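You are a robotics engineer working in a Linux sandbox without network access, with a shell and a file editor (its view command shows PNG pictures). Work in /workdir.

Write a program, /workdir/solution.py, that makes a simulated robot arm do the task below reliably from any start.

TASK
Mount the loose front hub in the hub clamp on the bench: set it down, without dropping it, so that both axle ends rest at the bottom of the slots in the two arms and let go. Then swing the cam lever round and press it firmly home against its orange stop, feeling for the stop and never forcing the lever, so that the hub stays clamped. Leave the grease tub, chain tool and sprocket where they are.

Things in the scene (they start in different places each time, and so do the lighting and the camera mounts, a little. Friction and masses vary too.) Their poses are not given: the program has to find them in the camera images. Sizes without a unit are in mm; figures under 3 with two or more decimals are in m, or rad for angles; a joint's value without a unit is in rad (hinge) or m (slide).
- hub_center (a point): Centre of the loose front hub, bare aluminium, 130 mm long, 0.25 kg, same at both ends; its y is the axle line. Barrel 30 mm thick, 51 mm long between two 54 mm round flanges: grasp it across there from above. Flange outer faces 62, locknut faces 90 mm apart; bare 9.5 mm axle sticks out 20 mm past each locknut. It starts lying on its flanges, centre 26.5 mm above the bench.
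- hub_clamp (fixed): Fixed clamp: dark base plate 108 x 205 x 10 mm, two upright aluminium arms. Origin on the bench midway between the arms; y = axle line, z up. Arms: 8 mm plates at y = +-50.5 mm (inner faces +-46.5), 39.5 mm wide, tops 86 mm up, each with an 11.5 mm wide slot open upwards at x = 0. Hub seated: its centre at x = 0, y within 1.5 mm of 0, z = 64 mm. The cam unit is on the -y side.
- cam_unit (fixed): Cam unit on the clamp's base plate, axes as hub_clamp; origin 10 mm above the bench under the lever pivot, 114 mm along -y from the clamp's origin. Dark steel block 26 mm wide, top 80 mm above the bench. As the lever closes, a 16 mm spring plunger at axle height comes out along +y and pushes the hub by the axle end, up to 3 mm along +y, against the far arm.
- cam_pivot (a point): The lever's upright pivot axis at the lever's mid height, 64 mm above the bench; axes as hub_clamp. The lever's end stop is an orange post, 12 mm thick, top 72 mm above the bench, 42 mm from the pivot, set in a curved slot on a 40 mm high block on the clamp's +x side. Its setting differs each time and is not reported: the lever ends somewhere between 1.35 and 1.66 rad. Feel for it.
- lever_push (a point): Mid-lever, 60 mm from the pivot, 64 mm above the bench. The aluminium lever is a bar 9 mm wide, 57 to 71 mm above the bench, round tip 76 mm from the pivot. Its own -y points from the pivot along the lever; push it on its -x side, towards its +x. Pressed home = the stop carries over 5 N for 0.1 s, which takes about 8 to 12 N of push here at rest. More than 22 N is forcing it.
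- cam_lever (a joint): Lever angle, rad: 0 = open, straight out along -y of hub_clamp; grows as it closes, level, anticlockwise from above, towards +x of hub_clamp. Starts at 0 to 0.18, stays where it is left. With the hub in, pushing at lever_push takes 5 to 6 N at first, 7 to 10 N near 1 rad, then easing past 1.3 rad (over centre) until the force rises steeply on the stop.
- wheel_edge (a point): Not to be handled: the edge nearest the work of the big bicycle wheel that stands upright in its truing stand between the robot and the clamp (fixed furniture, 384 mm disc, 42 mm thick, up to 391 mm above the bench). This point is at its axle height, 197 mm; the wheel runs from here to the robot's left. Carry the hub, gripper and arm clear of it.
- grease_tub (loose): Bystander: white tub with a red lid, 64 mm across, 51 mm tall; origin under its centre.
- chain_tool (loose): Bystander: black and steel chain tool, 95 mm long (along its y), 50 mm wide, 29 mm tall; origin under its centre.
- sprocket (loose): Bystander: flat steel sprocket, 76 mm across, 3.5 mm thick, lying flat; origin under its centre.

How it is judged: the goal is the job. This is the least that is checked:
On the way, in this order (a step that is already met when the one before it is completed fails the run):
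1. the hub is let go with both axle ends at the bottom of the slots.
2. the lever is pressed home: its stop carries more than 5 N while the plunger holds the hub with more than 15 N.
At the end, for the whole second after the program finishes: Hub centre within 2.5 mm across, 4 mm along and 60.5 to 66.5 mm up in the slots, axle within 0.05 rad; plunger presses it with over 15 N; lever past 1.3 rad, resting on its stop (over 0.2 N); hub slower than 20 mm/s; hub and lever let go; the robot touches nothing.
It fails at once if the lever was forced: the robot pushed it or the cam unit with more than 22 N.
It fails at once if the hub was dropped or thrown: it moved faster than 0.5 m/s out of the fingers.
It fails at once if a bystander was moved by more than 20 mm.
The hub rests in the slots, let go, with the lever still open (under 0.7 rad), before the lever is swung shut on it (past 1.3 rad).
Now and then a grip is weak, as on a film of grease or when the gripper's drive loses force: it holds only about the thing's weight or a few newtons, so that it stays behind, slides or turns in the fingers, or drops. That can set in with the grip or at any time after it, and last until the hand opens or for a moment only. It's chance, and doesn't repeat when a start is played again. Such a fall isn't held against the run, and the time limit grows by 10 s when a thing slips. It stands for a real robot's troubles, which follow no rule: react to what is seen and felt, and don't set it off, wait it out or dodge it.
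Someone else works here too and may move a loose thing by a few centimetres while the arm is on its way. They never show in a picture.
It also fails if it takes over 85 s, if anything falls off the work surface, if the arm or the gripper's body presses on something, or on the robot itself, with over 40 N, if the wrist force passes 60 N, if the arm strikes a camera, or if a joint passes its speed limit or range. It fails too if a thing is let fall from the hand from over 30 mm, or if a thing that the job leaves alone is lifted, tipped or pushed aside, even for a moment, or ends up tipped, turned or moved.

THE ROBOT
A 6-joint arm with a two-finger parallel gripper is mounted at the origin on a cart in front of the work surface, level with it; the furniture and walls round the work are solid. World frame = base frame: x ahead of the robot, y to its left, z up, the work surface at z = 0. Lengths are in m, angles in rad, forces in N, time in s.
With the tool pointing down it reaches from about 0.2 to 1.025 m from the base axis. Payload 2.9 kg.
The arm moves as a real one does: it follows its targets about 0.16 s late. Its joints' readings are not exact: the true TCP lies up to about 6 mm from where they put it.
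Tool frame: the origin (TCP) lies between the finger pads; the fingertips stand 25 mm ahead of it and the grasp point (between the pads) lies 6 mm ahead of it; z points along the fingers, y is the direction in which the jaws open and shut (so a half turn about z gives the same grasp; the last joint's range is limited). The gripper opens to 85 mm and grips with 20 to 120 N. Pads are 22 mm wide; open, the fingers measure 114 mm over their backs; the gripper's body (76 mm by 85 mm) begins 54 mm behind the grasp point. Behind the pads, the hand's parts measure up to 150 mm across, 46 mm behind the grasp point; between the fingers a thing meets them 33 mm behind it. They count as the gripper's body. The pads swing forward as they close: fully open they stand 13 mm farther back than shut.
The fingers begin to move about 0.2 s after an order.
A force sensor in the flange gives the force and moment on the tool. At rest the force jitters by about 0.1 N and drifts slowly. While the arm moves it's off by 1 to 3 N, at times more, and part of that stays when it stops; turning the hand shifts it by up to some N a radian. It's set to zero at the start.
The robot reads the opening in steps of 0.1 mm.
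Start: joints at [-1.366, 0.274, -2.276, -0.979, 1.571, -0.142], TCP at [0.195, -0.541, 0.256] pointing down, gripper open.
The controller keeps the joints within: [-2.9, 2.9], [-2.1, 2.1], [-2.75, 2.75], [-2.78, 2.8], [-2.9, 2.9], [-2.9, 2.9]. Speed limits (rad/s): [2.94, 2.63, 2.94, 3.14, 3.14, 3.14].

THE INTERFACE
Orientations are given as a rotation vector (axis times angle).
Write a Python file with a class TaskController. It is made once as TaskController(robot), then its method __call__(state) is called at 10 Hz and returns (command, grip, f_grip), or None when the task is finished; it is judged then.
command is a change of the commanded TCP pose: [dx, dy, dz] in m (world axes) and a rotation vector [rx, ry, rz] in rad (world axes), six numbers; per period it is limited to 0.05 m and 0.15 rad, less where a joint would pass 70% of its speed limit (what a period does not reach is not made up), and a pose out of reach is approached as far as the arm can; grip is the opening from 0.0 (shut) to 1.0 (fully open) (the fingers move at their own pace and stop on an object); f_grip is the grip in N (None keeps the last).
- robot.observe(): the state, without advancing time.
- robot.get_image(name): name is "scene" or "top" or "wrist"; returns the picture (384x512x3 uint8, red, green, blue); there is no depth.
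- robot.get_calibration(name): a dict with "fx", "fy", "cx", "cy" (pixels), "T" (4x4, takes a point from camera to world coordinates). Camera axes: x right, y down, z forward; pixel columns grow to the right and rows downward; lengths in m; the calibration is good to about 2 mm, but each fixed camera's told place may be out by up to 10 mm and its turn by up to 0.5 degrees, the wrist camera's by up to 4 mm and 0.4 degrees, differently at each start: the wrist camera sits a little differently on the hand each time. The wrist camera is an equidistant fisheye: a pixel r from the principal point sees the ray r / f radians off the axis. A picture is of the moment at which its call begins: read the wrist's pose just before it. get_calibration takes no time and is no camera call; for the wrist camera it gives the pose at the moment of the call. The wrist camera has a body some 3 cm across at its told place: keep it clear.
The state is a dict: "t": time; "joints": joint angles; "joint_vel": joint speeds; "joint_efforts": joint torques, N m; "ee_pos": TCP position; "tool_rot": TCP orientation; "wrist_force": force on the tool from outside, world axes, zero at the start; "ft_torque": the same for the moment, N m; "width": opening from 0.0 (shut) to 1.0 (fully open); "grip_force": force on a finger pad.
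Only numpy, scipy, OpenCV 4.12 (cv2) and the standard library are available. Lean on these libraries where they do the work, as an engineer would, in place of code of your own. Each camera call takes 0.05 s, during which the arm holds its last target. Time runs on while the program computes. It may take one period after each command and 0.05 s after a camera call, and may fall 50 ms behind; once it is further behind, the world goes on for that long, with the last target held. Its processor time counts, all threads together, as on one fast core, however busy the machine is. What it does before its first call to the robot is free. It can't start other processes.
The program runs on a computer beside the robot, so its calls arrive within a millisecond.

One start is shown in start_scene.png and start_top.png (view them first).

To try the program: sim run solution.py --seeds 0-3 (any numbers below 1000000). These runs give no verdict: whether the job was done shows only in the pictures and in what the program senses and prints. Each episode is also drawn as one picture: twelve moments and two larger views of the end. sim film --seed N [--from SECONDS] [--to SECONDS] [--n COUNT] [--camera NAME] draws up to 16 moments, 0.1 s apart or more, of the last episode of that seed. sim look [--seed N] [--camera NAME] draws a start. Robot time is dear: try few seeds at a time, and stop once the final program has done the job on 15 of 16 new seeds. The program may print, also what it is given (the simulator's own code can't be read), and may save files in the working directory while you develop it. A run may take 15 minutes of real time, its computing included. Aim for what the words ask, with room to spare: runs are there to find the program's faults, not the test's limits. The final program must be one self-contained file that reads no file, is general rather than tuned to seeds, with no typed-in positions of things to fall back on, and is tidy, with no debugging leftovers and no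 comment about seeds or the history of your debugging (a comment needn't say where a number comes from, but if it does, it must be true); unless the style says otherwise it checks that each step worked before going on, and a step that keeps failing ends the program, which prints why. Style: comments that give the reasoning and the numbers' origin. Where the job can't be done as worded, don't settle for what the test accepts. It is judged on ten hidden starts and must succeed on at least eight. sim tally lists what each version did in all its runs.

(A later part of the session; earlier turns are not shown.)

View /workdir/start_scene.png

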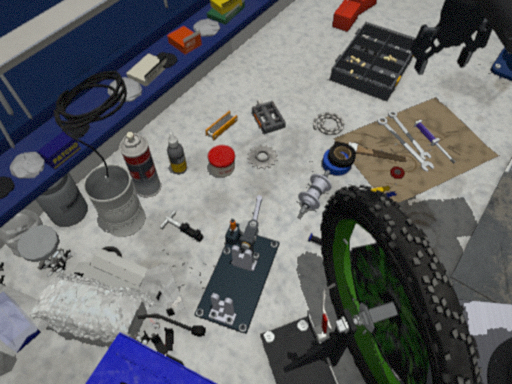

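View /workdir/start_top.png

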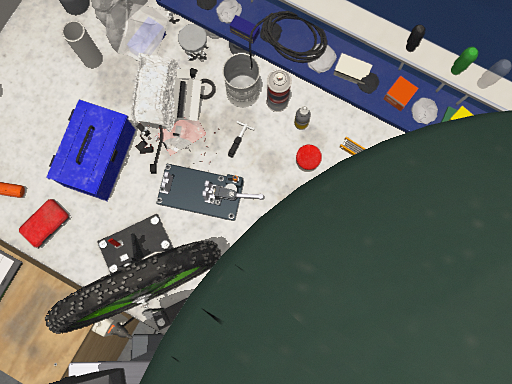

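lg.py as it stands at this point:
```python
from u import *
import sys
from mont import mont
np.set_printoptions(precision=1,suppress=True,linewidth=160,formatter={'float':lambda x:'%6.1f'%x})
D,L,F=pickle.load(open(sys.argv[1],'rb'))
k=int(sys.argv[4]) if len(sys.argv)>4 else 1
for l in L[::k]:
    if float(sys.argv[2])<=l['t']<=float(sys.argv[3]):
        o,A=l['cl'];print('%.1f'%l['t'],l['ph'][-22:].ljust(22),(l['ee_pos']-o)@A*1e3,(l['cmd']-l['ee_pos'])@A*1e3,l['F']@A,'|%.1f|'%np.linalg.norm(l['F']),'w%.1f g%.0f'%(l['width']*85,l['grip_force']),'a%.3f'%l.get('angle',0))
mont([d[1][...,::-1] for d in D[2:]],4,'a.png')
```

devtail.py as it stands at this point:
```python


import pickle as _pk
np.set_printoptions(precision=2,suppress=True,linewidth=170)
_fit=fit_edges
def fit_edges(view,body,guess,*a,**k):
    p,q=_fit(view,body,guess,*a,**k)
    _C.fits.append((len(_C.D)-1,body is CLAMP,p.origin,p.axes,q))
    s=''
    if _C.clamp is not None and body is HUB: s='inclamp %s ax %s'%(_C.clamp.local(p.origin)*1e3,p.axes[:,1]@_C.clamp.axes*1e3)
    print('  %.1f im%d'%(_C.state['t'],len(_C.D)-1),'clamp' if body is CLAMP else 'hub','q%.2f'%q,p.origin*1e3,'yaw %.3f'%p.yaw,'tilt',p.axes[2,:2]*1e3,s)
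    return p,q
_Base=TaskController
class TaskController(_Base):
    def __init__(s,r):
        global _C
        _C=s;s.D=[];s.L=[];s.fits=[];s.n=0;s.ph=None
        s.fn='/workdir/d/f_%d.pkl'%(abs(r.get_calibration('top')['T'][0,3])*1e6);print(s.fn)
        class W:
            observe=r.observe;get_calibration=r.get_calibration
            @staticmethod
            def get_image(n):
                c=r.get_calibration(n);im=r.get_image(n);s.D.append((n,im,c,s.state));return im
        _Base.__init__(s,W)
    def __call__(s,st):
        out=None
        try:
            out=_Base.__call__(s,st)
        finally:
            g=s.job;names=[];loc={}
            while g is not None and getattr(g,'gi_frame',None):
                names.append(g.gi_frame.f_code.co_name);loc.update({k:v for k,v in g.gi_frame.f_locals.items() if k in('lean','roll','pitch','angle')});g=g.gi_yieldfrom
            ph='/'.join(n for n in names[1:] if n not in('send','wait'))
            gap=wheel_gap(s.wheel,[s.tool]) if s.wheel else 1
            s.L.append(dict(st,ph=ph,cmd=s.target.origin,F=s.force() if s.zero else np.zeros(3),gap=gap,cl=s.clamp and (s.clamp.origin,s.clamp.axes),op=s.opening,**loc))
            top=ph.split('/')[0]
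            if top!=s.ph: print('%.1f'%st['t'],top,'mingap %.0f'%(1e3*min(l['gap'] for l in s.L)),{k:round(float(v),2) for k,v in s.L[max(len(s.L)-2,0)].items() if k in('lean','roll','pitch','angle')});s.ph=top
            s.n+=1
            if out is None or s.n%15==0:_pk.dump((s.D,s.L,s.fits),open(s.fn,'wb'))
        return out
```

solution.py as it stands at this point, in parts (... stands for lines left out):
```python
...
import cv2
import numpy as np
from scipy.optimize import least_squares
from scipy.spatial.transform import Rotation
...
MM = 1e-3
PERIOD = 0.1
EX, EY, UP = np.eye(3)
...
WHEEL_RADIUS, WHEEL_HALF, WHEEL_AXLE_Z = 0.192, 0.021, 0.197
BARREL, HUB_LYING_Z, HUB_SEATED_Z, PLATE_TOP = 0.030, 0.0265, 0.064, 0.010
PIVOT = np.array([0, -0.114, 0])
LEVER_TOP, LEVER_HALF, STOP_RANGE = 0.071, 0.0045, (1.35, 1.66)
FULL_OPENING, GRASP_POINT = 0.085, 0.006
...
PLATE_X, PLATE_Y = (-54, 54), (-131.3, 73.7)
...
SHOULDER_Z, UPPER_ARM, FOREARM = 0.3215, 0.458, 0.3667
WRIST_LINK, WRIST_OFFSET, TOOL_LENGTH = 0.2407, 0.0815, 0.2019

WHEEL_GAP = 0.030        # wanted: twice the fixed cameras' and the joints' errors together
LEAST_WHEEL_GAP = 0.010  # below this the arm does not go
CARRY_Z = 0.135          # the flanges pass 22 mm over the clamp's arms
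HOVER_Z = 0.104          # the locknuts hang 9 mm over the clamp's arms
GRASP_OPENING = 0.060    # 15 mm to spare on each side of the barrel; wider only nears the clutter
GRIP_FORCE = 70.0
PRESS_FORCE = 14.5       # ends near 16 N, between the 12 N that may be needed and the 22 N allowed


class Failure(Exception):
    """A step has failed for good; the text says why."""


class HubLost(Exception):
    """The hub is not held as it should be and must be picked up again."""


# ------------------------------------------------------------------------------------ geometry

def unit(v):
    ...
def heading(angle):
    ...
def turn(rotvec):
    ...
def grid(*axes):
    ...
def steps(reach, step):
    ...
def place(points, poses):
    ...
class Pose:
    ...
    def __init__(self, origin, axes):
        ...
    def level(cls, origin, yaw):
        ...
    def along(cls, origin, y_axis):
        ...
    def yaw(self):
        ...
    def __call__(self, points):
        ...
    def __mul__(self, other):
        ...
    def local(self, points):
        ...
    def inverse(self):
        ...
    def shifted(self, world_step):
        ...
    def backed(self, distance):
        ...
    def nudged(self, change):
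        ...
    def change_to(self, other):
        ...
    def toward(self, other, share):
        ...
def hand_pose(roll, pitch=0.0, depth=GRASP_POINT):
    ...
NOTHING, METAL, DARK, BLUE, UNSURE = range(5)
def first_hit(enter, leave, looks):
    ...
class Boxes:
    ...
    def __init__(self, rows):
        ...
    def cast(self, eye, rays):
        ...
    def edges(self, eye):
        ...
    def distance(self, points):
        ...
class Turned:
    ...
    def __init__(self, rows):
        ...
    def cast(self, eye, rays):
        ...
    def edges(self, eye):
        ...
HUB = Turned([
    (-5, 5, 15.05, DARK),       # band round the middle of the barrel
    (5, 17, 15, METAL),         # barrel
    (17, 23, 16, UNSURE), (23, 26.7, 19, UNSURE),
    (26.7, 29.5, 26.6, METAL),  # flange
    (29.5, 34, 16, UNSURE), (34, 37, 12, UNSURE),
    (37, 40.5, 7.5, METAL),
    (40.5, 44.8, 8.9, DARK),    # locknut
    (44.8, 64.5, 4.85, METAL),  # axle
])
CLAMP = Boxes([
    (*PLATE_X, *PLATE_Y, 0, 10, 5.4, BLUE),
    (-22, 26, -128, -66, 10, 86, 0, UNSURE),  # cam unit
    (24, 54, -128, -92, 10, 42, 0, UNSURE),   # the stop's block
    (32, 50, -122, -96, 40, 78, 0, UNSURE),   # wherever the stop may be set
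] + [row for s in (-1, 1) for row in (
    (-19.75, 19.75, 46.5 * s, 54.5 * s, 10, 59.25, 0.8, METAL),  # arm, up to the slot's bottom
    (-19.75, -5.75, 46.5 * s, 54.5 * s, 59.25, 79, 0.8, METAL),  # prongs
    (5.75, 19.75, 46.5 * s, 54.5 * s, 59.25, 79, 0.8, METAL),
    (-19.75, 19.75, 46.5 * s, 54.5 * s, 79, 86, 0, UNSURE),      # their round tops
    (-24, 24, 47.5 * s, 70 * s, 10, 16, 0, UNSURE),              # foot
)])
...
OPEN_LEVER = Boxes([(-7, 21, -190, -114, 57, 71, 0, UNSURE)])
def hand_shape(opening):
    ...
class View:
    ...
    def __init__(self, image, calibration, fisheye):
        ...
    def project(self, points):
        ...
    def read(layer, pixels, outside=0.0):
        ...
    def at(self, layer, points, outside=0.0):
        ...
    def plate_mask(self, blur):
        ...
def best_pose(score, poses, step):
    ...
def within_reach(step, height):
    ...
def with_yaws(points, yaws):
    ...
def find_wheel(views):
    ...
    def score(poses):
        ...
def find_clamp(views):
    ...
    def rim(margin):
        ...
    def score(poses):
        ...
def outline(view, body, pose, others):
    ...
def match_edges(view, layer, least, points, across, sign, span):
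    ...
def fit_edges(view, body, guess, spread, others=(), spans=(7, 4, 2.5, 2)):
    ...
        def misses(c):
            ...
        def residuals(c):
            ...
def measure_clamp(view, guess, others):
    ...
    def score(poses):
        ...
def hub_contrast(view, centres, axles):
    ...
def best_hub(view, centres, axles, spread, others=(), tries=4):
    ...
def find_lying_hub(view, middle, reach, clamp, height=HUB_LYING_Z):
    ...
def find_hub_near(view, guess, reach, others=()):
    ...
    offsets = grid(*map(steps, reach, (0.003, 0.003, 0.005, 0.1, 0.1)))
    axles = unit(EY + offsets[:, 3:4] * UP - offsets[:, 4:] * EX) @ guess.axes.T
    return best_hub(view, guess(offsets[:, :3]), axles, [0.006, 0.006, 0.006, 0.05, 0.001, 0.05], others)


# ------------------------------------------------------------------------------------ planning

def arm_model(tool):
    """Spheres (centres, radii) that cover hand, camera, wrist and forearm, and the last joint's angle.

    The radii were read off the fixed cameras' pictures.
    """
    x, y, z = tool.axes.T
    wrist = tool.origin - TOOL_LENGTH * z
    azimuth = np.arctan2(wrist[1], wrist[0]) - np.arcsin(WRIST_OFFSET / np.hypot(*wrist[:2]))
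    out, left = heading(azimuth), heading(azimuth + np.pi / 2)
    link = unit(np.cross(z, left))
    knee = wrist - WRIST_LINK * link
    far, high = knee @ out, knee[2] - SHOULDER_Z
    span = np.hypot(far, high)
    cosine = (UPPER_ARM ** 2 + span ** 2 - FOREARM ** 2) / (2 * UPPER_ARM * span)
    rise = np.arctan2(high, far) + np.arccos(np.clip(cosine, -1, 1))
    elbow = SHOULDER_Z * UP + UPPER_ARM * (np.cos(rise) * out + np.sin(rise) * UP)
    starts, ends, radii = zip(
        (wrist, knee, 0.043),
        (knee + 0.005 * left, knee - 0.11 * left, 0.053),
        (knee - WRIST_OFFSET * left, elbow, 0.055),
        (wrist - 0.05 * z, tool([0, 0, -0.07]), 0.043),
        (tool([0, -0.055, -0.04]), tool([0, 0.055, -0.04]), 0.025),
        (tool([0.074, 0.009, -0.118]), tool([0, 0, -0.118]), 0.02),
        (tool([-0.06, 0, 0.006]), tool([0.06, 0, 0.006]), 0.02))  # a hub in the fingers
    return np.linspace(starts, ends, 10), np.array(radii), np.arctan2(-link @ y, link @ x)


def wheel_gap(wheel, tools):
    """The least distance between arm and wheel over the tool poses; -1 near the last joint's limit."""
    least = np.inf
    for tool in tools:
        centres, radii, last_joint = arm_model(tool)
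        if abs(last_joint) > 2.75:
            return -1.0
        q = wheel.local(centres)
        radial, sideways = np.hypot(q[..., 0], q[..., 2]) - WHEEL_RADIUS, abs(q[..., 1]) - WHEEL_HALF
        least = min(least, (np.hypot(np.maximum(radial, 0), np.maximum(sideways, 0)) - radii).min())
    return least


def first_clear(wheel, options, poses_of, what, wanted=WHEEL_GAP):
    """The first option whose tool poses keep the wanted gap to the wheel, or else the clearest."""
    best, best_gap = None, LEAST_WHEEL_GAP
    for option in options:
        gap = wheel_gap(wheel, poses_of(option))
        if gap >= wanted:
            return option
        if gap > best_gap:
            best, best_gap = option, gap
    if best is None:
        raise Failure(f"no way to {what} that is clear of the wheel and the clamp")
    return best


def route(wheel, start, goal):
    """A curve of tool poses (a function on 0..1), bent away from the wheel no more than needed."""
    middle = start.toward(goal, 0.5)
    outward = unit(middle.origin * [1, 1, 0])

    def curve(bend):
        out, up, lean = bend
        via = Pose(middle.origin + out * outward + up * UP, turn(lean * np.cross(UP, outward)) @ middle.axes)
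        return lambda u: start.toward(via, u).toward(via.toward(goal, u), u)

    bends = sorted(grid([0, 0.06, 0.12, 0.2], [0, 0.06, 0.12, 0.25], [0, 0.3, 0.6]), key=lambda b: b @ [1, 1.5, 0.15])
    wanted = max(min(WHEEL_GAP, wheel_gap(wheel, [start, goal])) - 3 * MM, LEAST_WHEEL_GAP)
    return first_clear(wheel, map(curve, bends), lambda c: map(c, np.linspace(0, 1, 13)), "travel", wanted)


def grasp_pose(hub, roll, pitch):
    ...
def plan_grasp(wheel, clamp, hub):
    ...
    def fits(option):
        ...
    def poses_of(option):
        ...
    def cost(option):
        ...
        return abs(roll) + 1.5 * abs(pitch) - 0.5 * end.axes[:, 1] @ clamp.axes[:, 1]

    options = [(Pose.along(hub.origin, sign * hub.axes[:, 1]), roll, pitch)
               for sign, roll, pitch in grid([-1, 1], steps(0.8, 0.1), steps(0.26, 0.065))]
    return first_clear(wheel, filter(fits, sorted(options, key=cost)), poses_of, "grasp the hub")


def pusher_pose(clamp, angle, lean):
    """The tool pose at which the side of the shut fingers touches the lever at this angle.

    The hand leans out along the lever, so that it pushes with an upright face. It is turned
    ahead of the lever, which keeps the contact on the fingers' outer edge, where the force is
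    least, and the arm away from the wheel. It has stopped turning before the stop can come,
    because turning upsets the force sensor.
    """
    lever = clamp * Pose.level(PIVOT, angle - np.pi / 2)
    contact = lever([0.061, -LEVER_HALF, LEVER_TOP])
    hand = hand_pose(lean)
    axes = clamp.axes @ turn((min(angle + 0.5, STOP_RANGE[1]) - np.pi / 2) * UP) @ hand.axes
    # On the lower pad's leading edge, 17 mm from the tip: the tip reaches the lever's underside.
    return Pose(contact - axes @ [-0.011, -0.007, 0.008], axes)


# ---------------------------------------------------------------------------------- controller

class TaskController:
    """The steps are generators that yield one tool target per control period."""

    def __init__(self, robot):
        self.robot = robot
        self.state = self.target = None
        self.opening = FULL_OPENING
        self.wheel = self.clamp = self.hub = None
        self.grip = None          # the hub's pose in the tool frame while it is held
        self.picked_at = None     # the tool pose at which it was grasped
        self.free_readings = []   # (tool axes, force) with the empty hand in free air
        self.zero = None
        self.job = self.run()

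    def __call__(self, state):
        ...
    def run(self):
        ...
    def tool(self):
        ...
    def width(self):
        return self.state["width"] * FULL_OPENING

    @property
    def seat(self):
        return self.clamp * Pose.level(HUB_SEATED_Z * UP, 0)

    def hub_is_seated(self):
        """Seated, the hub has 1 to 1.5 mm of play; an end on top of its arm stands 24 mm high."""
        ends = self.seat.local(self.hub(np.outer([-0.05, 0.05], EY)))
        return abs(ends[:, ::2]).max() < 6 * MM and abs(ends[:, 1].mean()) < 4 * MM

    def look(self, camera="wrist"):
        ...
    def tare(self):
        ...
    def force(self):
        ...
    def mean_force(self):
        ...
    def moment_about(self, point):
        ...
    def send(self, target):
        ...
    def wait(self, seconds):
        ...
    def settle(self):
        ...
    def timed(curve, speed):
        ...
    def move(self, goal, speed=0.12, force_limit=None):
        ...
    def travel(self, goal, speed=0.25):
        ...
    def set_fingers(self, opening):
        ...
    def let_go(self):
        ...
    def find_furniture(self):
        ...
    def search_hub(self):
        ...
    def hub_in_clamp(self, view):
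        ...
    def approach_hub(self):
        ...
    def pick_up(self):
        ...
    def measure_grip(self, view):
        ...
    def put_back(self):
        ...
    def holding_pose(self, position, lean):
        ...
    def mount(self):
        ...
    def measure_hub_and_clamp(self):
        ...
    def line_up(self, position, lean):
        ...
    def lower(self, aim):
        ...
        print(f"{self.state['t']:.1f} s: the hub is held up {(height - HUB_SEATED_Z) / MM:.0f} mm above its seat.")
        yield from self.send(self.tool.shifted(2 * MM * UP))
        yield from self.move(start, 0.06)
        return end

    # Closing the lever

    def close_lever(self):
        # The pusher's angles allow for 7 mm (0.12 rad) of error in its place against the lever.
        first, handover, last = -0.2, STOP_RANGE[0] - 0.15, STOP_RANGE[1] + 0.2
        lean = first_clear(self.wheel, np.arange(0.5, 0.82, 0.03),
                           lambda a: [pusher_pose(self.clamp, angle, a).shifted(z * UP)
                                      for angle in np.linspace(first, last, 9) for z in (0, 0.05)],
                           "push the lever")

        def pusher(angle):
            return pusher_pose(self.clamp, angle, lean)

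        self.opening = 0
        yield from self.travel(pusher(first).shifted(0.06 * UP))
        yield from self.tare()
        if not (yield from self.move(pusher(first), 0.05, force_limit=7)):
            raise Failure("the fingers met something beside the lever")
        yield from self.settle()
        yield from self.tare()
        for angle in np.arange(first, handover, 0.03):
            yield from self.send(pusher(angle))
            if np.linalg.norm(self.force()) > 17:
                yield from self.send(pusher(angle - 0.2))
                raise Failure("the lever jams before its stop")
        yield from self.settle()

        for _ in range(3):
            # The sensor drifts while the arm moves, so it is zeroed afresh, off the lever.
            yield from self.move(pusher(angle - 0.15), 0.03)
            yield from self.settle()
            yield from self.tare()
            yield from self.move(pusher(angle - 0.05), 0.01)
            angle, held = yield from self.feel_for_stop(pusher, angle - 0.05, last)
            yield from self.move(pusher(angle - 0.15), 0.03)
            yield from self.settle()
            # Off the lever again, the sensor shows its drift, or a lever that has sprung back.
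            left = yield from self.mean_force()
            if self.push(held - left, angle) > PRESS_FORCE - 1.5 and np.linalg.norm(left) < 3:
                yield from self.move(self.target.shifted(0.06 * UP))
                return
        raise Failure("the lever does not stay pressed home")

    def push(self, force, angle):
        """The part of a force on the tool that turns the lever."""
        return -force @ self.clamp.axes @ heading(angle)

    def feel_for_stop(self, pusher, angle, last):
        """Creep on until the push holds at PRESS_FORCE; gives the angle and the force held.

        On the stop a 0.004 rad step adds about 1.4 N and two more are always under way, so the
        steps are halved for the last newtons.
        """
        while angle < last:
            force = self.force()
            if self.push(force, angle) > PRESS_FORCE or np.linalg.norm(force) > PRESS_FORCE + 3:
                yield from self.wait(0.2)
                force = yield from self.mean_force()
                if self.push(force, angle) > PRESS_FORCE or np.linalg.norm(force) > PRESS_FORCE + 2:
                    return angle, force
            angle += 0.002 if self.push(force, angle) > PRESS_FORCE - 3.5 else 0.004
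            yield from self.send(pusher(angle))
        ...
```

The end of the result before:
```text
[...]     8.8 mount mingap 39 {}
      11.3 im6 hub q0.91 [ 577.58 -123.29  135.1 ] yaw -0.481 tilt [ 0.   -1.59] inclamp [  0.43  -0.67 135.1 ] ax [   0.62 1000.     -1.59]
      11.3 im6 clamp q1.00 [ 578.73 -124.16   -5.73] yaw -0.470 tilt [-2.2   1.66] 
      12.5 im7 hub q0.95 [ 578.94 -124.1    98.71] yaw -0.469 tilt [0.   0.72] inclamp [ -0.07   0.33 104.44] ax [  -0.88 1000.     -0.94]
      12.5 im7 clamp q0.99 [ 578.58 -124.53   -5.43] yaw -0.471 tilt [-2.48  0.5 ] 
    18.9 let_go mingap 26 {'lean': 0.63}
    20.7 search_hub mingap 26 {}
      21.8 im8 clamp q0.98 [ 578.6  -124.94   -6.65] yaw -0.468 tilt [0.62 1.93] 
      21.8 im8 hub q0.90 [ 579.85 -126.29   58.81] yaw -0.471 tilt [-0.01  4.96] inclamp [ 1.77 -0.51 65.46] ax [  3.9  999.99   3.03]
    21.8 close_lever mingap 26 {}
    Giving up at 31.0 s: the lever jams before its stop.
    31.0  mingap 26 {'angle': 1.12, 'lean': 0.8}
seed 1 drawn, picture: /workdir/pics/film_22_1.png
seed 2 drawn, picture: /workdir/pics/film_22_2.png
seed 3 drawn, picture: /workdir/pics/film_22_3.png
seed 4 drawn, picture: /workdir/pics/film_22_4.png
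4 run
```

```bash
cd /workdir; python3 lg.py d/f_296512.pkl 26 32 2; echo;python3 lg.py d/f_298065.pkl 26 55 3 | cut -c1-5,28-; sim film --seed 4 --from 26 --to 31 --n 6 --camera wrist
```

```text
26.1 close_lever/tare       [ -26.6 -177.3   82.2] [  -0.2    0.4   -0.6] [   0.3    0.4    0.0] |0.5| w0.0 g0 a0.000
26.3 close_lever/tare       [ -26.5 -177.4   82.2] [  -0.3    0.4   -0.6] [   0.4    0.3    0.5] |0.7| w0.0 g0 a0.000
26.5 close_lever            [ -26.5 -177.4   82.2] [   1.6   -0.3   -0.6] [  -0.0   -0.0   -0.1] |0.1| w0.0 g0 a-0.170
26.7 close_lever            [ -28.6 -176.8   81.3] [   7.6   -2.3    0.3] [  -0.8   -0.1   -0.9] |1.2| w0.0 g0 a-0.110
26.9 close_lever            [ -21.8 -180.3   82.1] [   4.7    0.1   -0.5] [  -0.2   -0.2   -0.5] |0.6| w0.0 g0 a-0.050
27.1 close_lever            [ -18.4 -181.1   81.8] [   5.4   -0.0   -0.2] [  -0.8   -0.1   -0.3] |0.8| w0.0 g0 a0.010
27.3 close_lever            [ -13.8 -181.6   82.0] [   4.8   -0.3   -0.4] [  -0.2   -0.3   -0.0] |0.3| w0.0 g0 a0.070
27.5 close_lever            [  -9.8 -181.9   82.0] [   4.9   -0.3   -0.4] [  -0.3   -0.7   -1.0] |1.3| w0.0 g0 a0.130
27.7 close_lever            [  -6.1 -182.4   81.8] [   5.3   -0.0   -0.2] [  -5.2   -1.8    1.2] |5.6| w-0.0 g2 a0.190
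27.9 close_lever            [  -1.8 -182.7   81.9] [   5.1    0.3   -0.3] [  -4.6   -2.0    0.5] |5.0| w-0.0 g2 a0.250
28.1 close_lever            [   2.3 -182.7   81.9] [   5.0    0.7   -0.3] [  -5.1   -2.4   -1.1] |5.7| w-0.0 g2 a0.310
28.3 close_lever            [   6.5 -182.5   82.0] [   4.9    1.0   -0.4] [  -4.0   -2.9   -2.0] |5.3| w-0.0 g2 a0.370
28.5 close_lever            [  10.6 -182.0   82.0] [   4.8    1.3   -0.4] [  -4.2   -3.9   -2.4] |6.2| w0.0 g3 a0.430
28.7 close_lever            [  14.7 -181.3   82.0] [   4.7    1.7   -0.4] [  -4.0   -4.9   -2.2] |6.8| w0.0 g3 a0.490
28.9 close_lever            [  18.7 -180.4   82.0] [   4.6    2.1   -0.4] [  -3.7   -5.1   -3.1] |7.0| w0.0 g3 a0.550
29.1 close_lever            [  22.6 -179.2   82.0] [   4.5    2.4   -0.4] [  -3.3   -4.8   -3.9] |7.0| w0.0 g3 a0.610
29.3 close_lever            [  26.5 -177.9   82.0] [   4.4    2.8   -0.4] [  -2.9   -6.8   -4.6] |8.7| w0.0 g3 a0.670
29.5 close_lever            [  30.2 -176.4   81.9] [   4.3    3.3   -0.3] [  -3.1   -7.8   -5.1] |9.8| w0.0 g4 a0.730
29.7 close_lever            [  33.8 -174.7   81.9] [   4.2    3.8   -0.3] [  -2.7   -9.7   -6.2] |11.8| w0.0 g4 a0.790
29.9 close_lever            [  37.3 -172.8   81.9] [   4.0    4.2   -0.3] [  -2.3  -10.6   -6.0] |12.4| w0.0 g5 a0.850
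30.1 close_lever            [  40.7 -170.7   81.9] [   3.8    4.7   -0.3] [  -2.2  -11.6   -7.4] |13.9| w0.0 g5 a0.910
30.3 close_lever            [  44.0 -168.3   81.9] [   3.5    5.0   -0.3] [  -0.6  -11.9   -8.5] |14.7| w0.0 g6 a0.970
30.5 close_lever            [  47.2 -165.7   81.9] [   3.2    5.4   -0.3] [   0.1  -12.4   -9.6] |15.7| w0.0 g6 a1.030
30.7 close_lever            [  50.3 -162.8   81.9] [   2.8    5.7   -0.3] [   1.1  -12.9  -10.1] |16.4| w0.0 g6 a1.090
30.9 close_lever            [  53.1 -159.8   81.9] [  -8.1   -5.7   -0.3] [   2.3  -13.6  -10.5] |17.3| w0.0 g6 a1.120

26.2  [ -27.4 -175.6   82.4] [   0.0    0.4   -0.8] [   0.3   -0.2   -0.0] |0.4| w0.0 g0 a0.000
26.5  [ -27.1 -175.7   82.2] [  -0.2    0.6   -0.6] [   0.0   -0.3    0.3] |0.4| w0.0 g0 a0.000
26.8  [ -27.1 -175.7   82.2] [   3.5   -1.0   -0.6] [   0.1    0.1    0.1] |0.2| w0.0 g0 a-0.140
27.1  [ -23.1 -177.9   81.8] [   5.2   -0.6   -0.2] [   0.2   -0.1   -0.1] |0.2| w0.0 g0 a-0.050
27.4  [ -16.9 -178.9   81.9] [   4.9   -1.0   -0.3] [  -0.2   -0.1   -0.4] |0.5| w0.0 g0 a0.040
27.7  [ -11.2 -180.1   81.8] [   5.2   -0.6   -0.2] [  -4.0    0.8    0.1] |4.1| w-0.0 g2 a0.130
28.0  [  -5.0 -180.9   81.9] [   5.0   -0.0   -0.3] [  -4.5    1.4   -1.6] |5.0| w-0.0 g2 a0.220
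28.3  [   1.0 -181.2   81.9] [   5.0    0.5   -0.3] [  -4.8    1.5   -2.2] |5.5| w-0.0 g2 a0.310
28.6  [   7.0 -180.8   81.9] [   5.0    0.9   -0.3] [  -5.3    1.1   -2.0] |5.8| w-0.0 g2 a0.400
28.9  [  12.9 -180.0   81.9] [   4.9    1.4   -0.3] [  -5.5    0.5   -2.5] |6.1| w-0.0 g2 a0.490
29.2  [  18.8 -178.7   81.9] [   4.8    2.0   -0.3] [  -5.2   -0.1   -2.1] |5.6| w-0.0 g2 a0.580
29.5  [  24.5 -176.8   81.9] [   4.6    2.5   -0.3] [  -5.2   -0.8   -2.1] |5.7| w-0.0 g2 a0.670
29.8  [  29.8 -174.5   81.8] [   4.6    3.0   -0.3] [  -6.6   -1.7   -2.5] |7.2| w-0.0 g2 a0.760
30.1  [  34.9 -171.8   81.8] [   4.5    3.6   -0.2] [  -6.9   -3.4   -2.6] |8.1| w-0.0 g3 a0.850
30.4  [  39.8 -168.6   81.8] [   4.3    4.2   -0.2] [  -6.9   -5.2   -3.7] |9.4| w-0.0 g3 a0.940
30.7  [  44.1 -164.9   81.7] [   4.4    4.7   -0.2] [  -5.1   -7.4   -2.7] |9.4| w-0.0 g4 a1.030
31.0  [  47.8 -161.0   81.9] [   4.7    5.3   -0.3] [  -1.9   -9.6   -2.1] |10.0| w-0.0 g4 a1.120
31.3  [  52.0 -156.4   82.1] [   2.6    3.9   -0.5] [  -2.3   -9.6   -3.1] |10.4| w-0.0 g4 a1.180
31.6  [  53.6 -153.8   82.0] [   0.6    0.8   -0.4] [  -0.2  -10.3   -2.1] |10.5| w0.0 g4 a1.180
31.9  [  53.6 -153.8   82.0] [  -3.5   -4.4   -0.4] [  -0.1   -9.3   -2.6] |9.6| w0.0 g4 a1.180
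32.2  [  50.1 -156.6   80.0] [  -1.7   -3.6    1.6] [   0.5   -0.3    0.1] |0.6| w0.0 g0 a1.180
32.5  [  48.6 -160.3   79.5] [  -0.1    0.1    2.1] [   0.5   -0.3   -0.1] |0.6| w0.0 g0 a1.180
32.8  [  49.6 -160.7   82.3] [  -1.0    0.7   -0.7] [   0.0    0.2   -0.0] |0.2| w0.0 g0 a1.180
33.1  [  49.7 -160.8   82.6] [   0.6    2.7   -1.0] [   0.1    0.3    0.1] |0.3| w0.0 g0 a1.180
33.4  [  50.7 -159.5   83.3] [   1.6    3.7   -1.7] [   0.1   -0.6   -0.0] |0.6| w0.0 g0 a1.180
33.7  [  53.0 -155.8   83.9] [  -0.0    0.9   -2.3] [  -0.2    0.2   -0.3] |0.4| w0.0 g0 a1.134
34.0  [  54.2 -155.4   84.4] [  -0.7    1.1   -2.8] [  -0.4   -0.2   -0.4] |0.6| w0.0 g0 a1.146
34.3  [  54.2 -154.7   82.6] [  -0.2    1.1   -1.0] [   0.3   -0.7    1.4] |1.6| w-0.0 g1 a1.158
34.6  [  54.2 -154.2   82.2] [   0.2    1.2   -0.6] [   0.1   -4.3    3.3] |5.4| w-0.0 g3 a1.170
34.9  [  54.2 -153.9   82.1] [   0.5    1.6   -0.5] [   0.2   -7.5    6.0] |9.6| w-0.0 g4 a1.182
35.2  [  54.2 -153.6   82.0] [   0.8    1.9   -0.4] [   0.6  -10.0    7.3] |12.4| w-0.0 g5 a1.194
35.5  [  54.3 -153.1   81.9] [   1.0    2.1   -0.3] [   2.4   -9.5    8.4] |12.9| w-0.0 g5 a1.206
35.8  [  54.4 -152.5   81.8] [   1.2    2.2   -0.3] [   4.4  -12.3   10.4] |16.7| w-0.0 g6 a1.218
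36.1  [  54.5 -152.0   81.7] [   1.1    1.7   -0.2] [   4.7  -12.1   10.6] |16.7| w-0.0 g6 a1.218
36.4  [  54.5 -152.0   81.7] [   0.7    1.1   -0.2] [   4.7  -12.2   10.6] |16.8| w-0.0 g6 a1.218
36.7  [  54.5 -152.0   81.7] [  -2.9   -4.2   -0.2] [   4.4  -11.0   10.3] |15.7| w-0.0 g5 a1.218
37.0  [  51.2 -154.1   80.0] [  -1.0   -4.3    1.6] [   0.4    0.5    0.0] |0.6| w-0.0 g0 a1.218
37.3  [  48.8 -157.8   79.3] [   1.4   -0.5    2.3] [   0.3    0.6    0.5] |0.8| w-0.0 g0 a1.218
37.6  [  48.5 -158.0   79.2] [   1.7   -0.3    2.4] [   0.5    0.2    0.1] |0.6| w-0.0 g0 a1.218
37.9  [  49.5 -158.4   81.5] [   0.7    0.0    0.1] [  -0.3    0.3   -0.4] |0.6| w-0.0 g0 a1.218
38.2  [  50.4 -158.6   82.1] [  -0.2    0.3   -0.5] [  -0.4   -0.1   -0.2] |0.5| w-0.0 g0 a1.218
38.5  [  50.4 -158.6   82.1] [  -0.2    0.3   -0.5] [  -0.5    0.0   -0.1] |0.5| w-0.0 g0 a1.218
38.8  [  50.4 -158.6   82.1] [  -0.1    0.5   -0.5] [   0.0    0.1   -0.0] |0.1| w-0.0 g0 a1.218
39.1  [  50.4 -158.6   82.1] [   1.5    2.5   -0.5] [  -0.1    0.1    0.1] |0.2| w-0.0 g0 a1.218
39.4  [  51.4 -157.3   82.7] [   2.4    3.5   -1.1] [   0.1   -0.1   -0.2] |0.2| w-0.0 g0 a1.218
39.7  [  55.1 -154.0   84.1] [  -0.7    1.1   -2.5] [   0.0   -0.6    0.1] |0.6| w-0.0 g0 a1.172
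40.0  [  55.9 -153.4   84.4] [  -1.1    1.2   -2.8] [  -0.2   -0.7    0.3] |0.8| w-0.0 g0 a1.184
40.3  [  55.5 -152.7   83.1] [  -0.5    1.2   -1.5] [   0.2   -1.9    3.1] |3.6| w-0.0 g1 a1.196
40.6  [  55.3 -152.4   82.4] [   0.0    1.5   -0.8] [   1.1   -6.4    8.2] |10.4| w-0.0 g4 a1.208
40.9  [  55.4 -152.1   82.4] [   0.3    1.9   -0.8] [   1.1   -7.5    8.7] |11.6| w-0.0 g4 a1.220
41.2  [  55.5 -151.7   82.4] [   0.5    2.1   -0.8] [   1.9   -9.6    9.0] |13.3| w-0.0 g5 a1.232
41.5  [  55.8 -151.3   82.5] [   0.5    2.4   -1.0] [   0.9  -10.2    7.4] |12.6| w-0.0 g5 a1.244
41.8  [  56.1 -150.7   82.6] [   0.4    2.4   -1.1] [   0.9  -10.6    6.6] |12.5| w-0.0 g5 a1.256
42.1  [  56.6 -150.1   82.5] [   0.2    2.6   -1.0] [   0.1   -9.5    6.6] |11.6| w-0.0 g5 a1.268
42.4  [  57.0 -149.6   82.3] [   0.1    2.7   -0.7] [   0.1   -7.9    8.1] |11.4| w-0.0 g5 a1.280
42.7  [  57.3 -149.0   82.5] [   0.0    2.8   -0.9] [  -1.1   -7.9    6.7] |10.4| w-0.0 g5 a1.292
43.0  [  57.7 -148.4   82.6] [  -0.1    2.9   -1.0] [  -1.8   -8.3    5.3] |10.1| w-0.0 g5 a1.304
43.3  [  58.0 -147.8   82.7] [  -0.1    3.0   -1.1] [  -2.5   -8.1    4.5] |9.6| w-0.0 g5 a1.316
43.6  [  58.3 -147.2   82.8] [  -0.2    3.1   -1.2] [  -2.9   -8.1    3.3] |9.2| w-0.0 g4 a1.328
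43.9  [  58.6 -146.7   82.3] [  -0.3    3.3   -0.8] [  -3.1   -8.1    7.2] |11.2| w-0.0 g5 a1.340
44.2  [  58.8 -146.0   82.4] [  -0.3    3.4   -0.8] [  -2.0   -8.3    7.0] |11.1| w-0.0 g5 a1.352
44.5  [  59.0 -145.5   82.5] [  -0.3    3.5   -0.9] [  -2.6   -8.2    5.7] |10.3| w-0.0 g5 a1.364
44.8  [  59.2 -144.9   82.6] [  -0.3    3.6   -1.0] [  -2.1   -7.9    5.2] |9.7| w-0.0 g5 a1.376
45.1  [  59.4 -144.3   82.7] [  -0.3    3.8   -1.1] [  -2.0   -8.5    4.5] |9.8| w-0.0 g5 a1.388
45.4  [  59.5 -143.7   82.7] [  -0.2    3.9   -1.1] [  -1.4   -8.1    4.9] |9.6| w-0.0 g5 a1.400
45.7  [  59.8 -143.2   82.9] [  -0.3    4.0   -1.3] [  -2.4   -8.2    3.3] |9.2| w-0.0 g4 a1.412
46.0  [  60.0 -142.3   82.9] [  -0.4    3.8   -1.3] [  -0.7   -8.0    2.5] |8.4| w-0.0 g4 a1.424
46.3  [  60.3 -141.5   82.9] [  -0.5    3.8   -1.4] [   0.0   -5.4    1.8] |5.7| w-0.0 g3 a1.436
46.6  [  60.4 -140.7   83.0] [  -0.5    3.8   -1.4] [   0.6   -8.2    2.2] |8.5| w-0.0 g4 a1.448
46.9  [  60.6 -140.1   83.0] [  -0.6    3.9   -1.5] [   0.4   -8.3    1.1] |8.4| w-0.0 g4 a1.460
47.2  [  60.9 -139.4   82.6] [  -0.8    3.9   -1.0] [   0.5   -8.2    5.9] |10.2| w-0.0 g4 a1.472
47.5  [  61.1 -138.8   82.6] [  -0.8    4.0   -1.0] [   1.3   -8.8    5.9] |10.7| w-0.0 g5 a1.484
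47.8  [  61.2 -137.9   82.6] [  -0.8    3.9   -1.0] [   2.4   -8.1    6.5] |10.7| w-0.0 g4 a1.496
48.1  [  61.5 -137.3   82.7] [  -0.9    3.9   -1.1] [   0.3   -8.2    3.6] |9.0| w-0.0 g4 a1.508
48.4  [  61.4 -136.5   82.6] [  -0.8    3.8   -1.1] [   3.5   -8.4    5.3] |10.5| w-0.0 g4 a1.520
48.7  [  61.5 -135.7   82.6] [  -0.8    3.8   -1.0] [   2.7   -5.0    4.4] |7.2| w-0.0 g3 a1.532
49.0  [  61.7 -135.0   82.6] [  -0.9    3.8   -1.0] [   4.0   -8.0    4.8] |10.2| w-0.0 g4 a1.544
49.3  [  61.8 -134.3   82.6] [  -0.9    3.8   -1.0] [   3.6   -6.5    5.1] |9.0| w-0.0 g3 a1.556
49.6  [  61.9 -133.6   82.6] [  -1.0    3.9   -1.0] [   3.7   -8.6    3.9] |10.1| w-0.0 g4 a1.568
49.9  [  62.0 -132.8   82.6] [  -1.0    3.8   -1.0] [   4.0   -8.2    4.5] |10.1| w-0.0 g4 a1.580
50.2  [  62.1 -132.1   82.6] [  -1.1    3.8   -1.0] [   3.8   -5.7    4.1] |8.0| w-0.0 g3 a1.592
50.5  [  62.2 -131.4   82.6] [  -1.2    3.8   -1.0] [   4.6   -8.8    4.7] |11.0| w-0.0 g4 a1.604
50.8  [  62.3 -130.6   82.6] [  -1.2    3.8   -1.0] [   4.3   -7.5    5.2] |10.0| w-0.0 g4 a1.616
51.1  [  62.4 -129.8   82.6] [  -1.3    3.8   -1.0] [   4.0   -7.9    6.0] |10.7| w-0.0 g4 a1.628
51.4  [  62.4 -129.1   82.5] [  -1.3    3.8   -0.9] [   5.0   -7.7    6.9] |11.5| w-0.0 g4 a1.640
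51.7  [  62.5 -128.3   82.5] [  -1.4    3.7   -0.9] [   3.6   -7.1    4.8] |9.3| w-0.0 g4 a1.652
52.0  [  62.6 -127.6   82.4] [  -1.5    3.7   -0.9] [   2.9   -6.7    5.0] |8.9| w-0.0 g3 a1.664
52.3  [  62.6 -127.2   82.5] [  -1.6    4.1   -0.9] [   2.5   -9.7    6.0] |11.6| w-0.0 g5 a1.676
52.6  [  62.7 -127.0   82.5] [  -1.6    4.3   -0.9] [   2.0  -12.0    6.1] |13.6| w-0.0 g6 a1.682
52.9  [  62.7 -126.9   82.5] [  -1.6    4.4   -0.9] [   2.0  -14.7    6.6] |16.3| w-0.0 g8 a1.686
53.2  [  62.7 -126.9   82.5] [  -1.7    4.4   -0.9] [   2.1  -15.7    6.2] |17.0| w-0.0 g8 a1.686
53.5  [  62.7 -126.9   82.5] [  -1.7    2.0   -0.9] [   1.8  -15.8    6.2] |17.1| w-0.0 g8 a1.686
53.8  [  62.7 -126.9   82.5] [  -1.9   -4.1   -0.9] [   2.1  -15.7    6.3] |17.1| w-0.0 g8 a1.686
54.1  [  61.4 -129.0   82.1] [  -0.6   -2.7   -0.5] [   0.6    0.0    0.3] |0.7| w-0.0 g0 a1.686
54.4  [  61.1 -131.7   82.3] [  -0.4    0.0   -0.8] [   0.7    0.4    0.2] |0.8| w-0.0 g0 a1.686
54.7  [  60.7 -131.9   81.5] [   0.1    0.3    9.4] [   0.6    0.6    0.4] |0.9| w-0.0 g0 a1.686
picture: /workdir/pics/part_3_4.png
```

```bash
cd /workdir; python3 - <<'E'
s=open('solution.py').read()
a=s.index('def pusher_pose(');b=s.index('# ---------------------------------------------------------------------------------- controller')
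s=s[:a]+'''def lever_frame(clamp, angle):
    """At the pivot, x along the lever and y the way it is pushed."""
    return clamp * Pose.level(PIVOT, angle - np.pi / 2)


def pusher_pose(clamp, angle, leans):
    """The tool pose at which the side of the shut fingers touches the lever at this angle.

    The hand turns with the lever and leans out along it. That keeps the contact upright: the
    rubber pads would wedge on a sloping one. Only early on, where the wheel is near and the lever
    light, does it lean more, and ahead of the lever; `leans` are the early and the late lean.
    A twist about the fingers puts the contact on their outer edge, where the force is least.
    """
    lever = lever_frame(clamp, angle)
    ahead, lean = np.interp(angle, [0.15, 0.8], [0.5, 0.06]), np.interp(angle, [0.4, 0.9], leans)
    axes = lever.axes @ turn(ahead * UP) @ hand_pose(lean).axes @ turn(-0.25 * UP)
    # The edge meets the lever's top 17 mm from the tip, so the tip is about level with its underside.
    return Pose(lever([0.061, -LEVER_HALF, LEVER_TOP]) - axes @ [-0.011, -0.007, 0.008], axes)


'''+s[b:]
a=s.index('    def close_lever(')
s=s[:a]+'''    def close_lever(self):
        leans = [(early, late) for late in np.arange(0.5, 0.82, 0.04) for early in np.arange(late, 0.87, 0.04)]
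        self.leans = first_clear(self.wheel, leans,
                                 lambda pair: [pusher_pose(self.clamp, angle, pair)
                                               for angle in np.linspace(PUSH_FROM, PUSH_TO, 12)],
                                 "push the lever")
        self.opening = 0
        yield from self.travel(self.pusher(PUSH_FROM).shifted(0.06 * UP))
        yield from self.tare()
        if not (yield from self.move(self.pusher(PUSH_FROM), 0.05, force_limit=7)):
            raise Failure("the fingers met something beside the lever")
        angle = PUSH_FROM
        for _ in range(4):
            yield from self.settle()
            yield from self.tare()
            angle, held = yield from self.push_to_stop(angle)
            yield from self.move(self.pusher(angle - 0.2), 0.03)
            yield from self.settle()
            # Off the lever, the sensor shows its drift, or else a lever that has sprung back.
            left = (yield from self.mean_force()) @ lever_frame(self.clamp, angle).axes
            push = left[1] - held[1]
            if angle > CREEP_FROM and push > PRESS_FORCE - 1.5 and np.linalg.norm(left) < 3:
                yield from self.move(self.target.shifted(0.06 * UP))
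                return
            print(f"{self.state['t']:.1f} s: the lever is not home yet ({push:.0f} N at {angle:.2f} rad).")
            angle -= 0.2
        raise Failure("the lever cannot be pressed home without forcing it")

    def pusher(self, angle):
        return pusher_pose(self.clamp, angle, self.leans).shifted(lever_frame(self.clamp, angle).axes @ self.give)

    def push_to_stop(self, angle):
        """Sweep, then creep, until the push holds at PRESS_FORCE or the whole force nears its limit.

        Gives the angle reached and the force on the tool there, in the lever's frame. On the stop
        a 0.004 rad step adds about 1.4 N and two more are always under way, so the steps shrink
        for the last newtons.
        """
        while angle < PUSH_TO:
            axes = lever_frame(self.clamp, angle).axes
            force = self.force() @ axes
            if -force[1] > PRESS_FORCE or np.linalg.norm(force) > MOST_FORCE:
                yield from self.wait(0.2)
                force = (yield from self.mean_force()) @ axes
                if -force[1] > PRESS_FORCE or np.linalg.norm(force) > MOST_FORCE:
                    return angle, force
            if -force[1] > 2:
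                # The pads cling to the lever, so any error in the arc would build up sideways
                # force. The hand yields to it, slowly enough to stay stable with the arm's lag.
                self.give = np.clip(self.give + 0.02 * MM * force * [1, 0, 1], -4 * MM, 4 * MM)
            angle += min(np.interp(angle, [CREEP_FROM - 0.1, CREEP_FROM], [0.02, 0.004]),
                         np.interp(-force[1], [PRESS_FORCE - 4, PRESS_FORCE - 3], [0.02, 0.002]))
            yield from self.send(self.pusher(angle))
        raise Failure("the lever's stop was not felt")
'''
s=s.replace("        self.zero = None\n","        self.zero = None          # what tare() found\n        self.leans = None         # of the hand on the lever\n        self.give = np.zeros(3)   # how far it has yielded there, in the lever's frame\n")
s=s.replace("the 22 N allowed\n","""the 22 N allowed
MOST_FORCE = 17.5        # on the lever, friction included

# The pusher's angles allow for 9 mm (0.15 rad) of error in its place against the lever, and
# 3 mm more at the ends: for clearance at the start, for the wrist's give under load at the stop.
PUSH_FROM, CREEP_FROM, PUSH_TO = -0.2, STOP_RANGE[0] - 0.15, STOP_RANGE[1] + 0.2
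""")
open('solution.py','w').write(s)
E
cat > t5.py <<'E'
from solution import *
np.set_printoptions(precision=2,suppress=True)
W=Pose.level([.323,-.038,.197],1.987)
obs=np.array([[.797,-.361,.175,.012],[.797,-.361,.135,.03],[.735,-.42,.1,.015],[.83,-.27,.12,.05],[.62,-.39,.04,.035]])
for x in (.535,.565,.595):
 for y in (-.095,-.14):
  for yaw in (-.52,-.17):
    C=Pose.level([x,y,0],yaw)
    leans = [(early, late) for late in np.arange(0.5, 0.82, 0.04) for early in np.arange(late, 0.87, 0.04)]
    f=lambda pair:[pusher_pose(C,a,pair) for a in np.linspace(PUSH_FROM,PUSH_TO,12)]
    p=first_clear(W,leans,f,'');T=f(p);M=[arm_model(t) for t in T]
    d=[min((np.linalg.norm(c[:,:6]-o[:3],axis=2)-r[:6]-o[3]).min() for c,r,_ in M) for o in obs]
    print(x,y,yaw,np.array(p),'gap %.0f up %.0f'%(wheel_gap(W,T)*1e3,wheel_gap(W,[T[0].shifted(z*UP) for z in (.03,.06)])*1e3),'j6 %.2f'%max(m[2] for m in M),np.array(d)*1e3)
E
python3 t5.py
```

```text
Traceback (most recent call last):
  File "/workdir/t5.py", line 11, in <module>
    p=first_clear(W,leans,f,'');T=f(p);M=[arm_model(t) for t in T]
  File "/workdir/solution.py", line 594, in first_clear
    raise Failure(f"no way to {what} that is clear of the wheel and the clamp")
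solution.Failure: no way to  that is clear of the wheel and the clamp
```

```bash
cd /workdir; wc -l solution.py; cat > t6.py <<'E'
from solution import *
np.set_printoptions(precision=2,suppress=True,linewidth=200)
W=Pose.level([.323,-.038,.197],1.987)
for x,y,yaw in ((.535,-.095,-.52),(.535,-.14,-.52),(.595,-.095,-.52),(.56,-.095,-.17)):
    C=Pose.level([x,y,0],yaw)
    for p in ((.7,.7),(.86,.7),(.86,.8)):
        T=[pusher_pose(C,a,p) for a in np.linspace(PUSH_FROM,PUSH_TO,12)]
        print(x,y,yaw,p,np.array([wheel_gap(W,[t])*1e3 for t in T]).round(),np.array([arm_model(t)[2] for t in T[:3]]))
E
python3 t6.py
```

```text
1097 solution.py
0.535 -0.095 -0.52 (0.7, 0.7) [-9.  4. 16. 25. 31. 36. 46. 53. 57. 60. 59. 53.] [2.08 1.93 1.8 ]
0.535 -0.095 -0.52 (0.86, 0.7) [-0. 14. 27. 36. 40. 43. 46. 53. 57. 60. 59. 53.] [1.97 1.83 1.72]
0.535 -0.095 -0.52 (0.86, 0.8) [-0. 14. 27. 36. 42. 48. 55. 63. 71. 78. 85. 82.] [1.97 1.83 1.72]
0.535 -0.14 -0.52 (0.7, 0.7) [31. 44. 56. 61. 65. 69. 78. 84. 84. 82. 77. 68.] [2.03 1.88 1.76]
0.535 -0.14 -0.52 (0.86, 0.7) [40. 54. 67. 76. 80. 81. 78. 84. 84. 82. 77. 68.] [1.92 1.79 1.69]
0.535 -0.14 -0.52 (0.86, 0.8) [ 40.  54.  67.  76.  82.  86.  91.  97. 102. 106. 106.  96.] [1.92 1.79 1.69]
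0.595 -0.095 -0.52 (0.7, 0.7) [  6.   5.  23.  35.  46.  54.  67.  83.  96. 103. 101.  93.] [2.17 2.   1.87]
0.595 -0.095 -0.52 (0.86, 0.7) [ 20.  37.  62.  74.  75.  68.  67.  83.  96. 103. 101.  93.] [2.05 1.9  1.78]
0.595 -0.095 -0.52 (0.86, 0.8) [ 20.  37.  62.  74.  82.  85.  95. 111. 124. 125. 119. 110.] [2.05 1.9  1.78]
0.56 -0.095 -0.17 (0.7, 0.7) [ 32.  56.  72.  79.  86.  93. 102. 110. 108.  99.  87.  73.] [1.86 1.73 1.62]
0.56 -0.095 -0.17 (0.86, 0.7) [ 70.  85.  98. 108. 114. 108. 102. 110. 108.  99.  87.  73.] [1.78 1.66 1.57]
0.56 -0.095 -0.17 (0.86, 0.8) [ 70.  85.  98. 108. 116. 123. 130. 133. 125. 116. 105.  92.] [1.78 1.66 1.57]
```

```bash
cd /workdir; grep -n '^def \|^class \|^# ---' solution.py | awk -F: '{printf "%s:%s; ",$1,substr($2,1,26)}'; echo; cat > t6.py <<'E'
from solution import *
np.set_printoptions(precision=2,suppress=True,linewidth=200)
W=Pose.level([.323,-.038,.197],1.987)
def g(t):
    c,r,_=arm_model(t);q=W.local(c);rad,s=np.hypot(q[...,0],q[...,2])-.192,abs(q[...,1])-.021
    return ((np.hypot(np.maximum(rad,0),np.maximum(s,0))-r).min(0)*1e3).round()
for x,y,yaw in ((.535,-.095,-.52),(.595,-.095,-.52)):
    C=Pose.level([x,y,0],yaw)
    for a in (-.2,0,.2):print(x,a,g(pusher_pose(C,a,(.8,.7))),g(pusher_pose(C,a,(.8,.7)).shifted(.06*UP)))
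E
python3 t6.py
```

```text
54:class Failure(Exception); 58:class HubLost(Exception); 62:# ------------------------; 64:def unit(v); 68:def heading(angle); 73:def turn(rotvec); 77:def grid(*axes); 81:def steps(reach, step); 87:def place(points, poses); 93:class Pose; 146:def hand_pose(roll, pitch=; 156:# ------------------------; 163:def first_hit(enter, leave; 169:class Boxes; 199:class Turned; 263:def hand_shape(opening); 273:# ------------------------; 275:class View; 320:def best_pose(score, poses; 330:def within_reach(step, hei; 336:def with_yaws(points, yaws; 340:def find_wheel(views); 367:def find_clamp(views); 392:def outline(view, body, po; 425:def match_edges(view, laye; 440:def fit_edges(view, body, ; 469:def measure_clamp(view, gu; 487:def hub_contrast(view, cen; 503:def best_hub(view, centres; 521:def find_lying_hub(view, m; 535:def find_hub_near(view, gu; 542:# ------------------------; 544:def arm_model(tool); 571:def wheel_gap(wheel, tools; 584:def first_clear(wheel, opt; 598:def route(wheel, start, go; 613:def grasp_pose(hub, roll, ; 618:def plan_grasp(wheel, clam; 649:def lever_frame(clamp, ang; 654:def pusher_pose(clamp, ang; 669:# ------------------------; 671:class TaskController; 
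0.535 -0.2 [ 54.  46. 129.  36.  -4.  76.  26.] [ 73.  65. 142.  28. -10.  75.  -0.]
0.535 0 [ 53.  40. 118.  54.  11.  95.  44.] [ 83.  72. 140.  46.   5.  94.  19.]
0.535 0.2 [ 58.  45. 112.  68.  24. 113.  60.] [ 94.  83. 140.  61.  19. 112.  37.]
0.595 -0.2 [26. 13. 95. 61. 34. 71. 42.] [ 53.  41. 113.  53.  30.  69.  16.]
0.595 0 [ 39.  26.  94.  81.  47. 103.  63.] [ 77.  65. 121.  74.  42. 101.  39.]
0.595 0.2 [ 61.  50. 100.  99.  60. 130.  81.] [100.  89. 131.  92.  56. 128.  59.]
```

```bash
cd /workdir; python3 - <<'E'
s=open('solution.py').read()
def rep(a,b,n=1):
    global s
    assert s.count(a)>=1,a
    s=s.replace(a,b)
rep('def arm_model(tool):','def arm_model(tool, shut):')
rep('''    The radii were read off the fixed cameras' pictures.
''','''    The radii were read off the fixed cameras' pictures. A hand that is not `shut` is wider and
    may hold the hub.
''')
rep('''    starts, ends, radii = zip(
''','''    links = np.array([0, 0.04, -0.05] if shut else [0, 0.055, -0.04])
    load = np.array([0 if shut else 0.06, 0, GRASP_POINT])
    starts, ends, radii = zip(
''')
rep('(tool([0, -0.055, -0.04]), tool([0, 0.055, -0.04]), 0.025),','(tool(links), tool(links * [1, -1, 1]), 0.025),')
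rep('(tool([0, 0, -0.118]), 0.02),' if 0 else 'tool([0, 0, -0.118]), 0.02),','tool([0, 0, -0.118]), 0.02),  # camera')
rep('(tool([-0.06, 0, 0.006]), tool([0.06, 0, 0.006]), 0.02))  # a hub in the fingers','(tool(load), tool(load * [-1, 1, 1]), 0.02))')
rep('def wheel_gap(wheel, tools):','def wheel_gap(wheel, tools, shut):')
rep('arm_model(tool)\n','arm_model(tool, shut)\n')
rep('def first_clear(wheel, options','def first_clear(gap_of, options')
rep('gap = wheel_gap(wheel, poses_of(option))','gap = gap_of(poses_of(option))')
rep('def route(wheel,','def route(gap_of,')
rep('wheel_gap(wheel, [start, goal])','gap_of([start, goal])')
rep('first_clear(wheel,','first_clear(gap_of,')
rep('def plan_grasp(wheel,','def plan_grasp(gap_of,')
for f in ('first_clear','route','plan_grasp'):rep(f+'(self.wheel,',f+'(self.gap,')
rep('''    def hub_is_seated(self):''','''    def gap(self, tools):
        return wheel_gap(self.wheel, tools, shut=self.opening == 0 and not self.grip)

    def hub_is_seated(self):''')
rep('def pusher_pose(clamp, angle, leans):','def pusher_pose(clamp, angle, stance):')
rep("light, does it lean more, and ahead of the lever; `leans` are the early and the late lean.\n    A twist","light, may it lean ahead of the lever: `stance` is that lead, the early lean and the late lean.\n    A twist")
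rep("    ahead, lean = np.interp(angle, [0.15, 0.8], [0.5, 0.06]), np.interp(angle, [0.4, 0.9], leans)\n","    ahead, lean = np.interp(angle, [0.15, 0.8], [stance[0], 0.06]), np.interp(angle, [0.4, 0.9], stance[1:])\n")
a=s.index("        leans = [(early");b=s.index("        yield from self.tare()\n        if not (yield from self.move(self.pusher(PUSH_FROM)")
s=s[:a]+'''        def poses_of(stance):
            sweep = [pusher_pose(self.clamp, angle, stance) for angle in np.linspace(PUSH_FROM, PUSH_TO, 12)]
            return [sweep[0].backed(0.08), sweep[0].backed(0.04)] + sweep

        self.opening = 0
        stances = grid([0.06, 0.2, 0.35, 0.5], np.arange(0.55, 0.9, 0.08), np.arange(0.55, 0.8, 0.06))
        stances = sorted(stances, key=lambda stance: stance @ [0.5, 1, 2])
        self.stance = first_clear(self.gap, stances, poses_of, "push the lever")
        yield from self.travel(self.pusher(PUSH_FROM).backed(0.08))
'''+s[b:]
rep("self.leans = None         #","self.stance = None        #")
rep("angle, self.leans)","angle, self.stance)")
open('solution.py','w').write(s)
E
sed -i 's/wheel_gap(s.wheel,\[s.tool\])/s.gap([s.tool])/' devtail.py
cat > t5.py <<'E'
from solution import *
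import time
np.set_printoptions(precision=2,suppress=True)
W=Pose.level([.323,-.038,.197],1.987)
G=lambda T:wheel_gap(W,T,True)
obs=np.array([[.797,-.361,.175,.012],[.797,-.361,.135,.03],[.735,-.42,.1,.015],[.83,-.27,.12,.05],[.62,-.39,.04,.035]])
for x in (.535,.565,.595):
 for y in (-.095,-.14):
  for yaw in (-.52,-.17):
    C=Pose.level([x,y,0],yaw)
    def f(stance):
            sweep = [pusher_pose(C, angle, stance) for angle in np.linspace(PUSH_FROM, PUSH_TO, 12)]
            return [sweep[0].backed(0.08), sweep[0].backed(0.04)] + sweep
    stances = grid([0.06, 0.2, 0.35, 0.5], np.arange(0.55, 0.9, 0.08), np.arange(0.55, 0.8, 0.06))
    stances = sorted(stances, key=lambda stance: stance @ [0.5, 1, 2]);t=time.time()
    p=first_clear(G,stances,f,'');T=f(p);M=[arm_model(t,1) for t in T];t=time.time()-t
    d=[min((np.linalg.norm(c[:,:6]-o[:3],axis=2)-r[:6]-o[3]).min() for c,r,_ in M) for o in obs]
    r=route(G,C*Pose.level([0,0,.064],0)*hand_pose(.5,0,.1),T[0]);R=[r(u) for u in np.linspace(0,1,20)]
    print(x,y,yaw,np.array(p),'gap %.0f route %.0f minz %.0f'%(G(T)*1e3,G(R)*1e3,min(t([0,0,.025])[2] for t in R)*1e3),'j6 %.2f'%max(m[2] for m in M),np.array(d)*1e3,'%.2f'%t)
E
python3 t5.py
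```

```text
0.535 -0.095 -0.52 [0.5  0.87 0.61] gap 17 route 27 minz 115 j6 1.96 [134.03 138.73 154.59 128.    73.22] 0.21
0.535 -0.095 -0.17 [0.06 0.87 0.61] gap 34 route 51 minz 115 j6 2.09 [101.77 106.42 121.06  95.63  39.56] 0.09
0.535 -0.14 -0.52 [0.06 0.63 0.61] gap 37 route 41 minz 124 j6 2.51 [120.23 124.43 132.64 127.36  42.74] 0.02
0.535 -0.14 -0.17 [0.06 0.63 0.61] gap 31 route 55 minz 124 j6 2.21 [86.79 90.14 95.74 91.21 17.88] 0.02
0.565 -0.095 -0.52 [0.5  0.87 0.61] gap 29 route 47 minz 115 j6 2.00 [113.01 117.52 134.13 103.76  58.68] 0.22
0.565 -0.095 -0.17 [0.5  0.71 0.55] gap 36 route 73 minz 121 j6 1.86 [ 93.37  90.1  109.45  79.25  31.45] 0.07
0.565 -0.14 -0.52 [0.06 0.71 0.55] gap 37 route 33 minz 121 j6 2.52 [110.13 113.17 116.27 113.37  32.07] 0.02
0.565 -0.14 -0.17 [0.06 0.71 0.55] gap 30 route 74 minz 121 j6 2.20 [76.56 69.46 84.88 76.32  7.1 ] 0.02
0.595 -0.095 -0.52 [0.35 0.87 0.55] gap 24 route 47 minz 115 j6 2.19 [105.86 108.12 122.84  90.06  49.14] 0.22
0.595 -0.095 -0.17 [0.5  0.71 0.55] gap 44 route 93 minz 121 j6 1.89 [72.98 65.23 94.58 51.96 24.36] 0.06
0.595 -0.14 -0.52 [0.06 0.79 0.55] gap 34 route 39 minz 118 j6 2.52 [86.1  89.11 95.3  87.71 20.94] 0.03
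0.595 -0.14 -0.17 [0.5  0.55 0.55] gap 38 route 92 minz 127 j6 1.92 [52.83 44.07 67.71 50.72  7.43] 0.02
```

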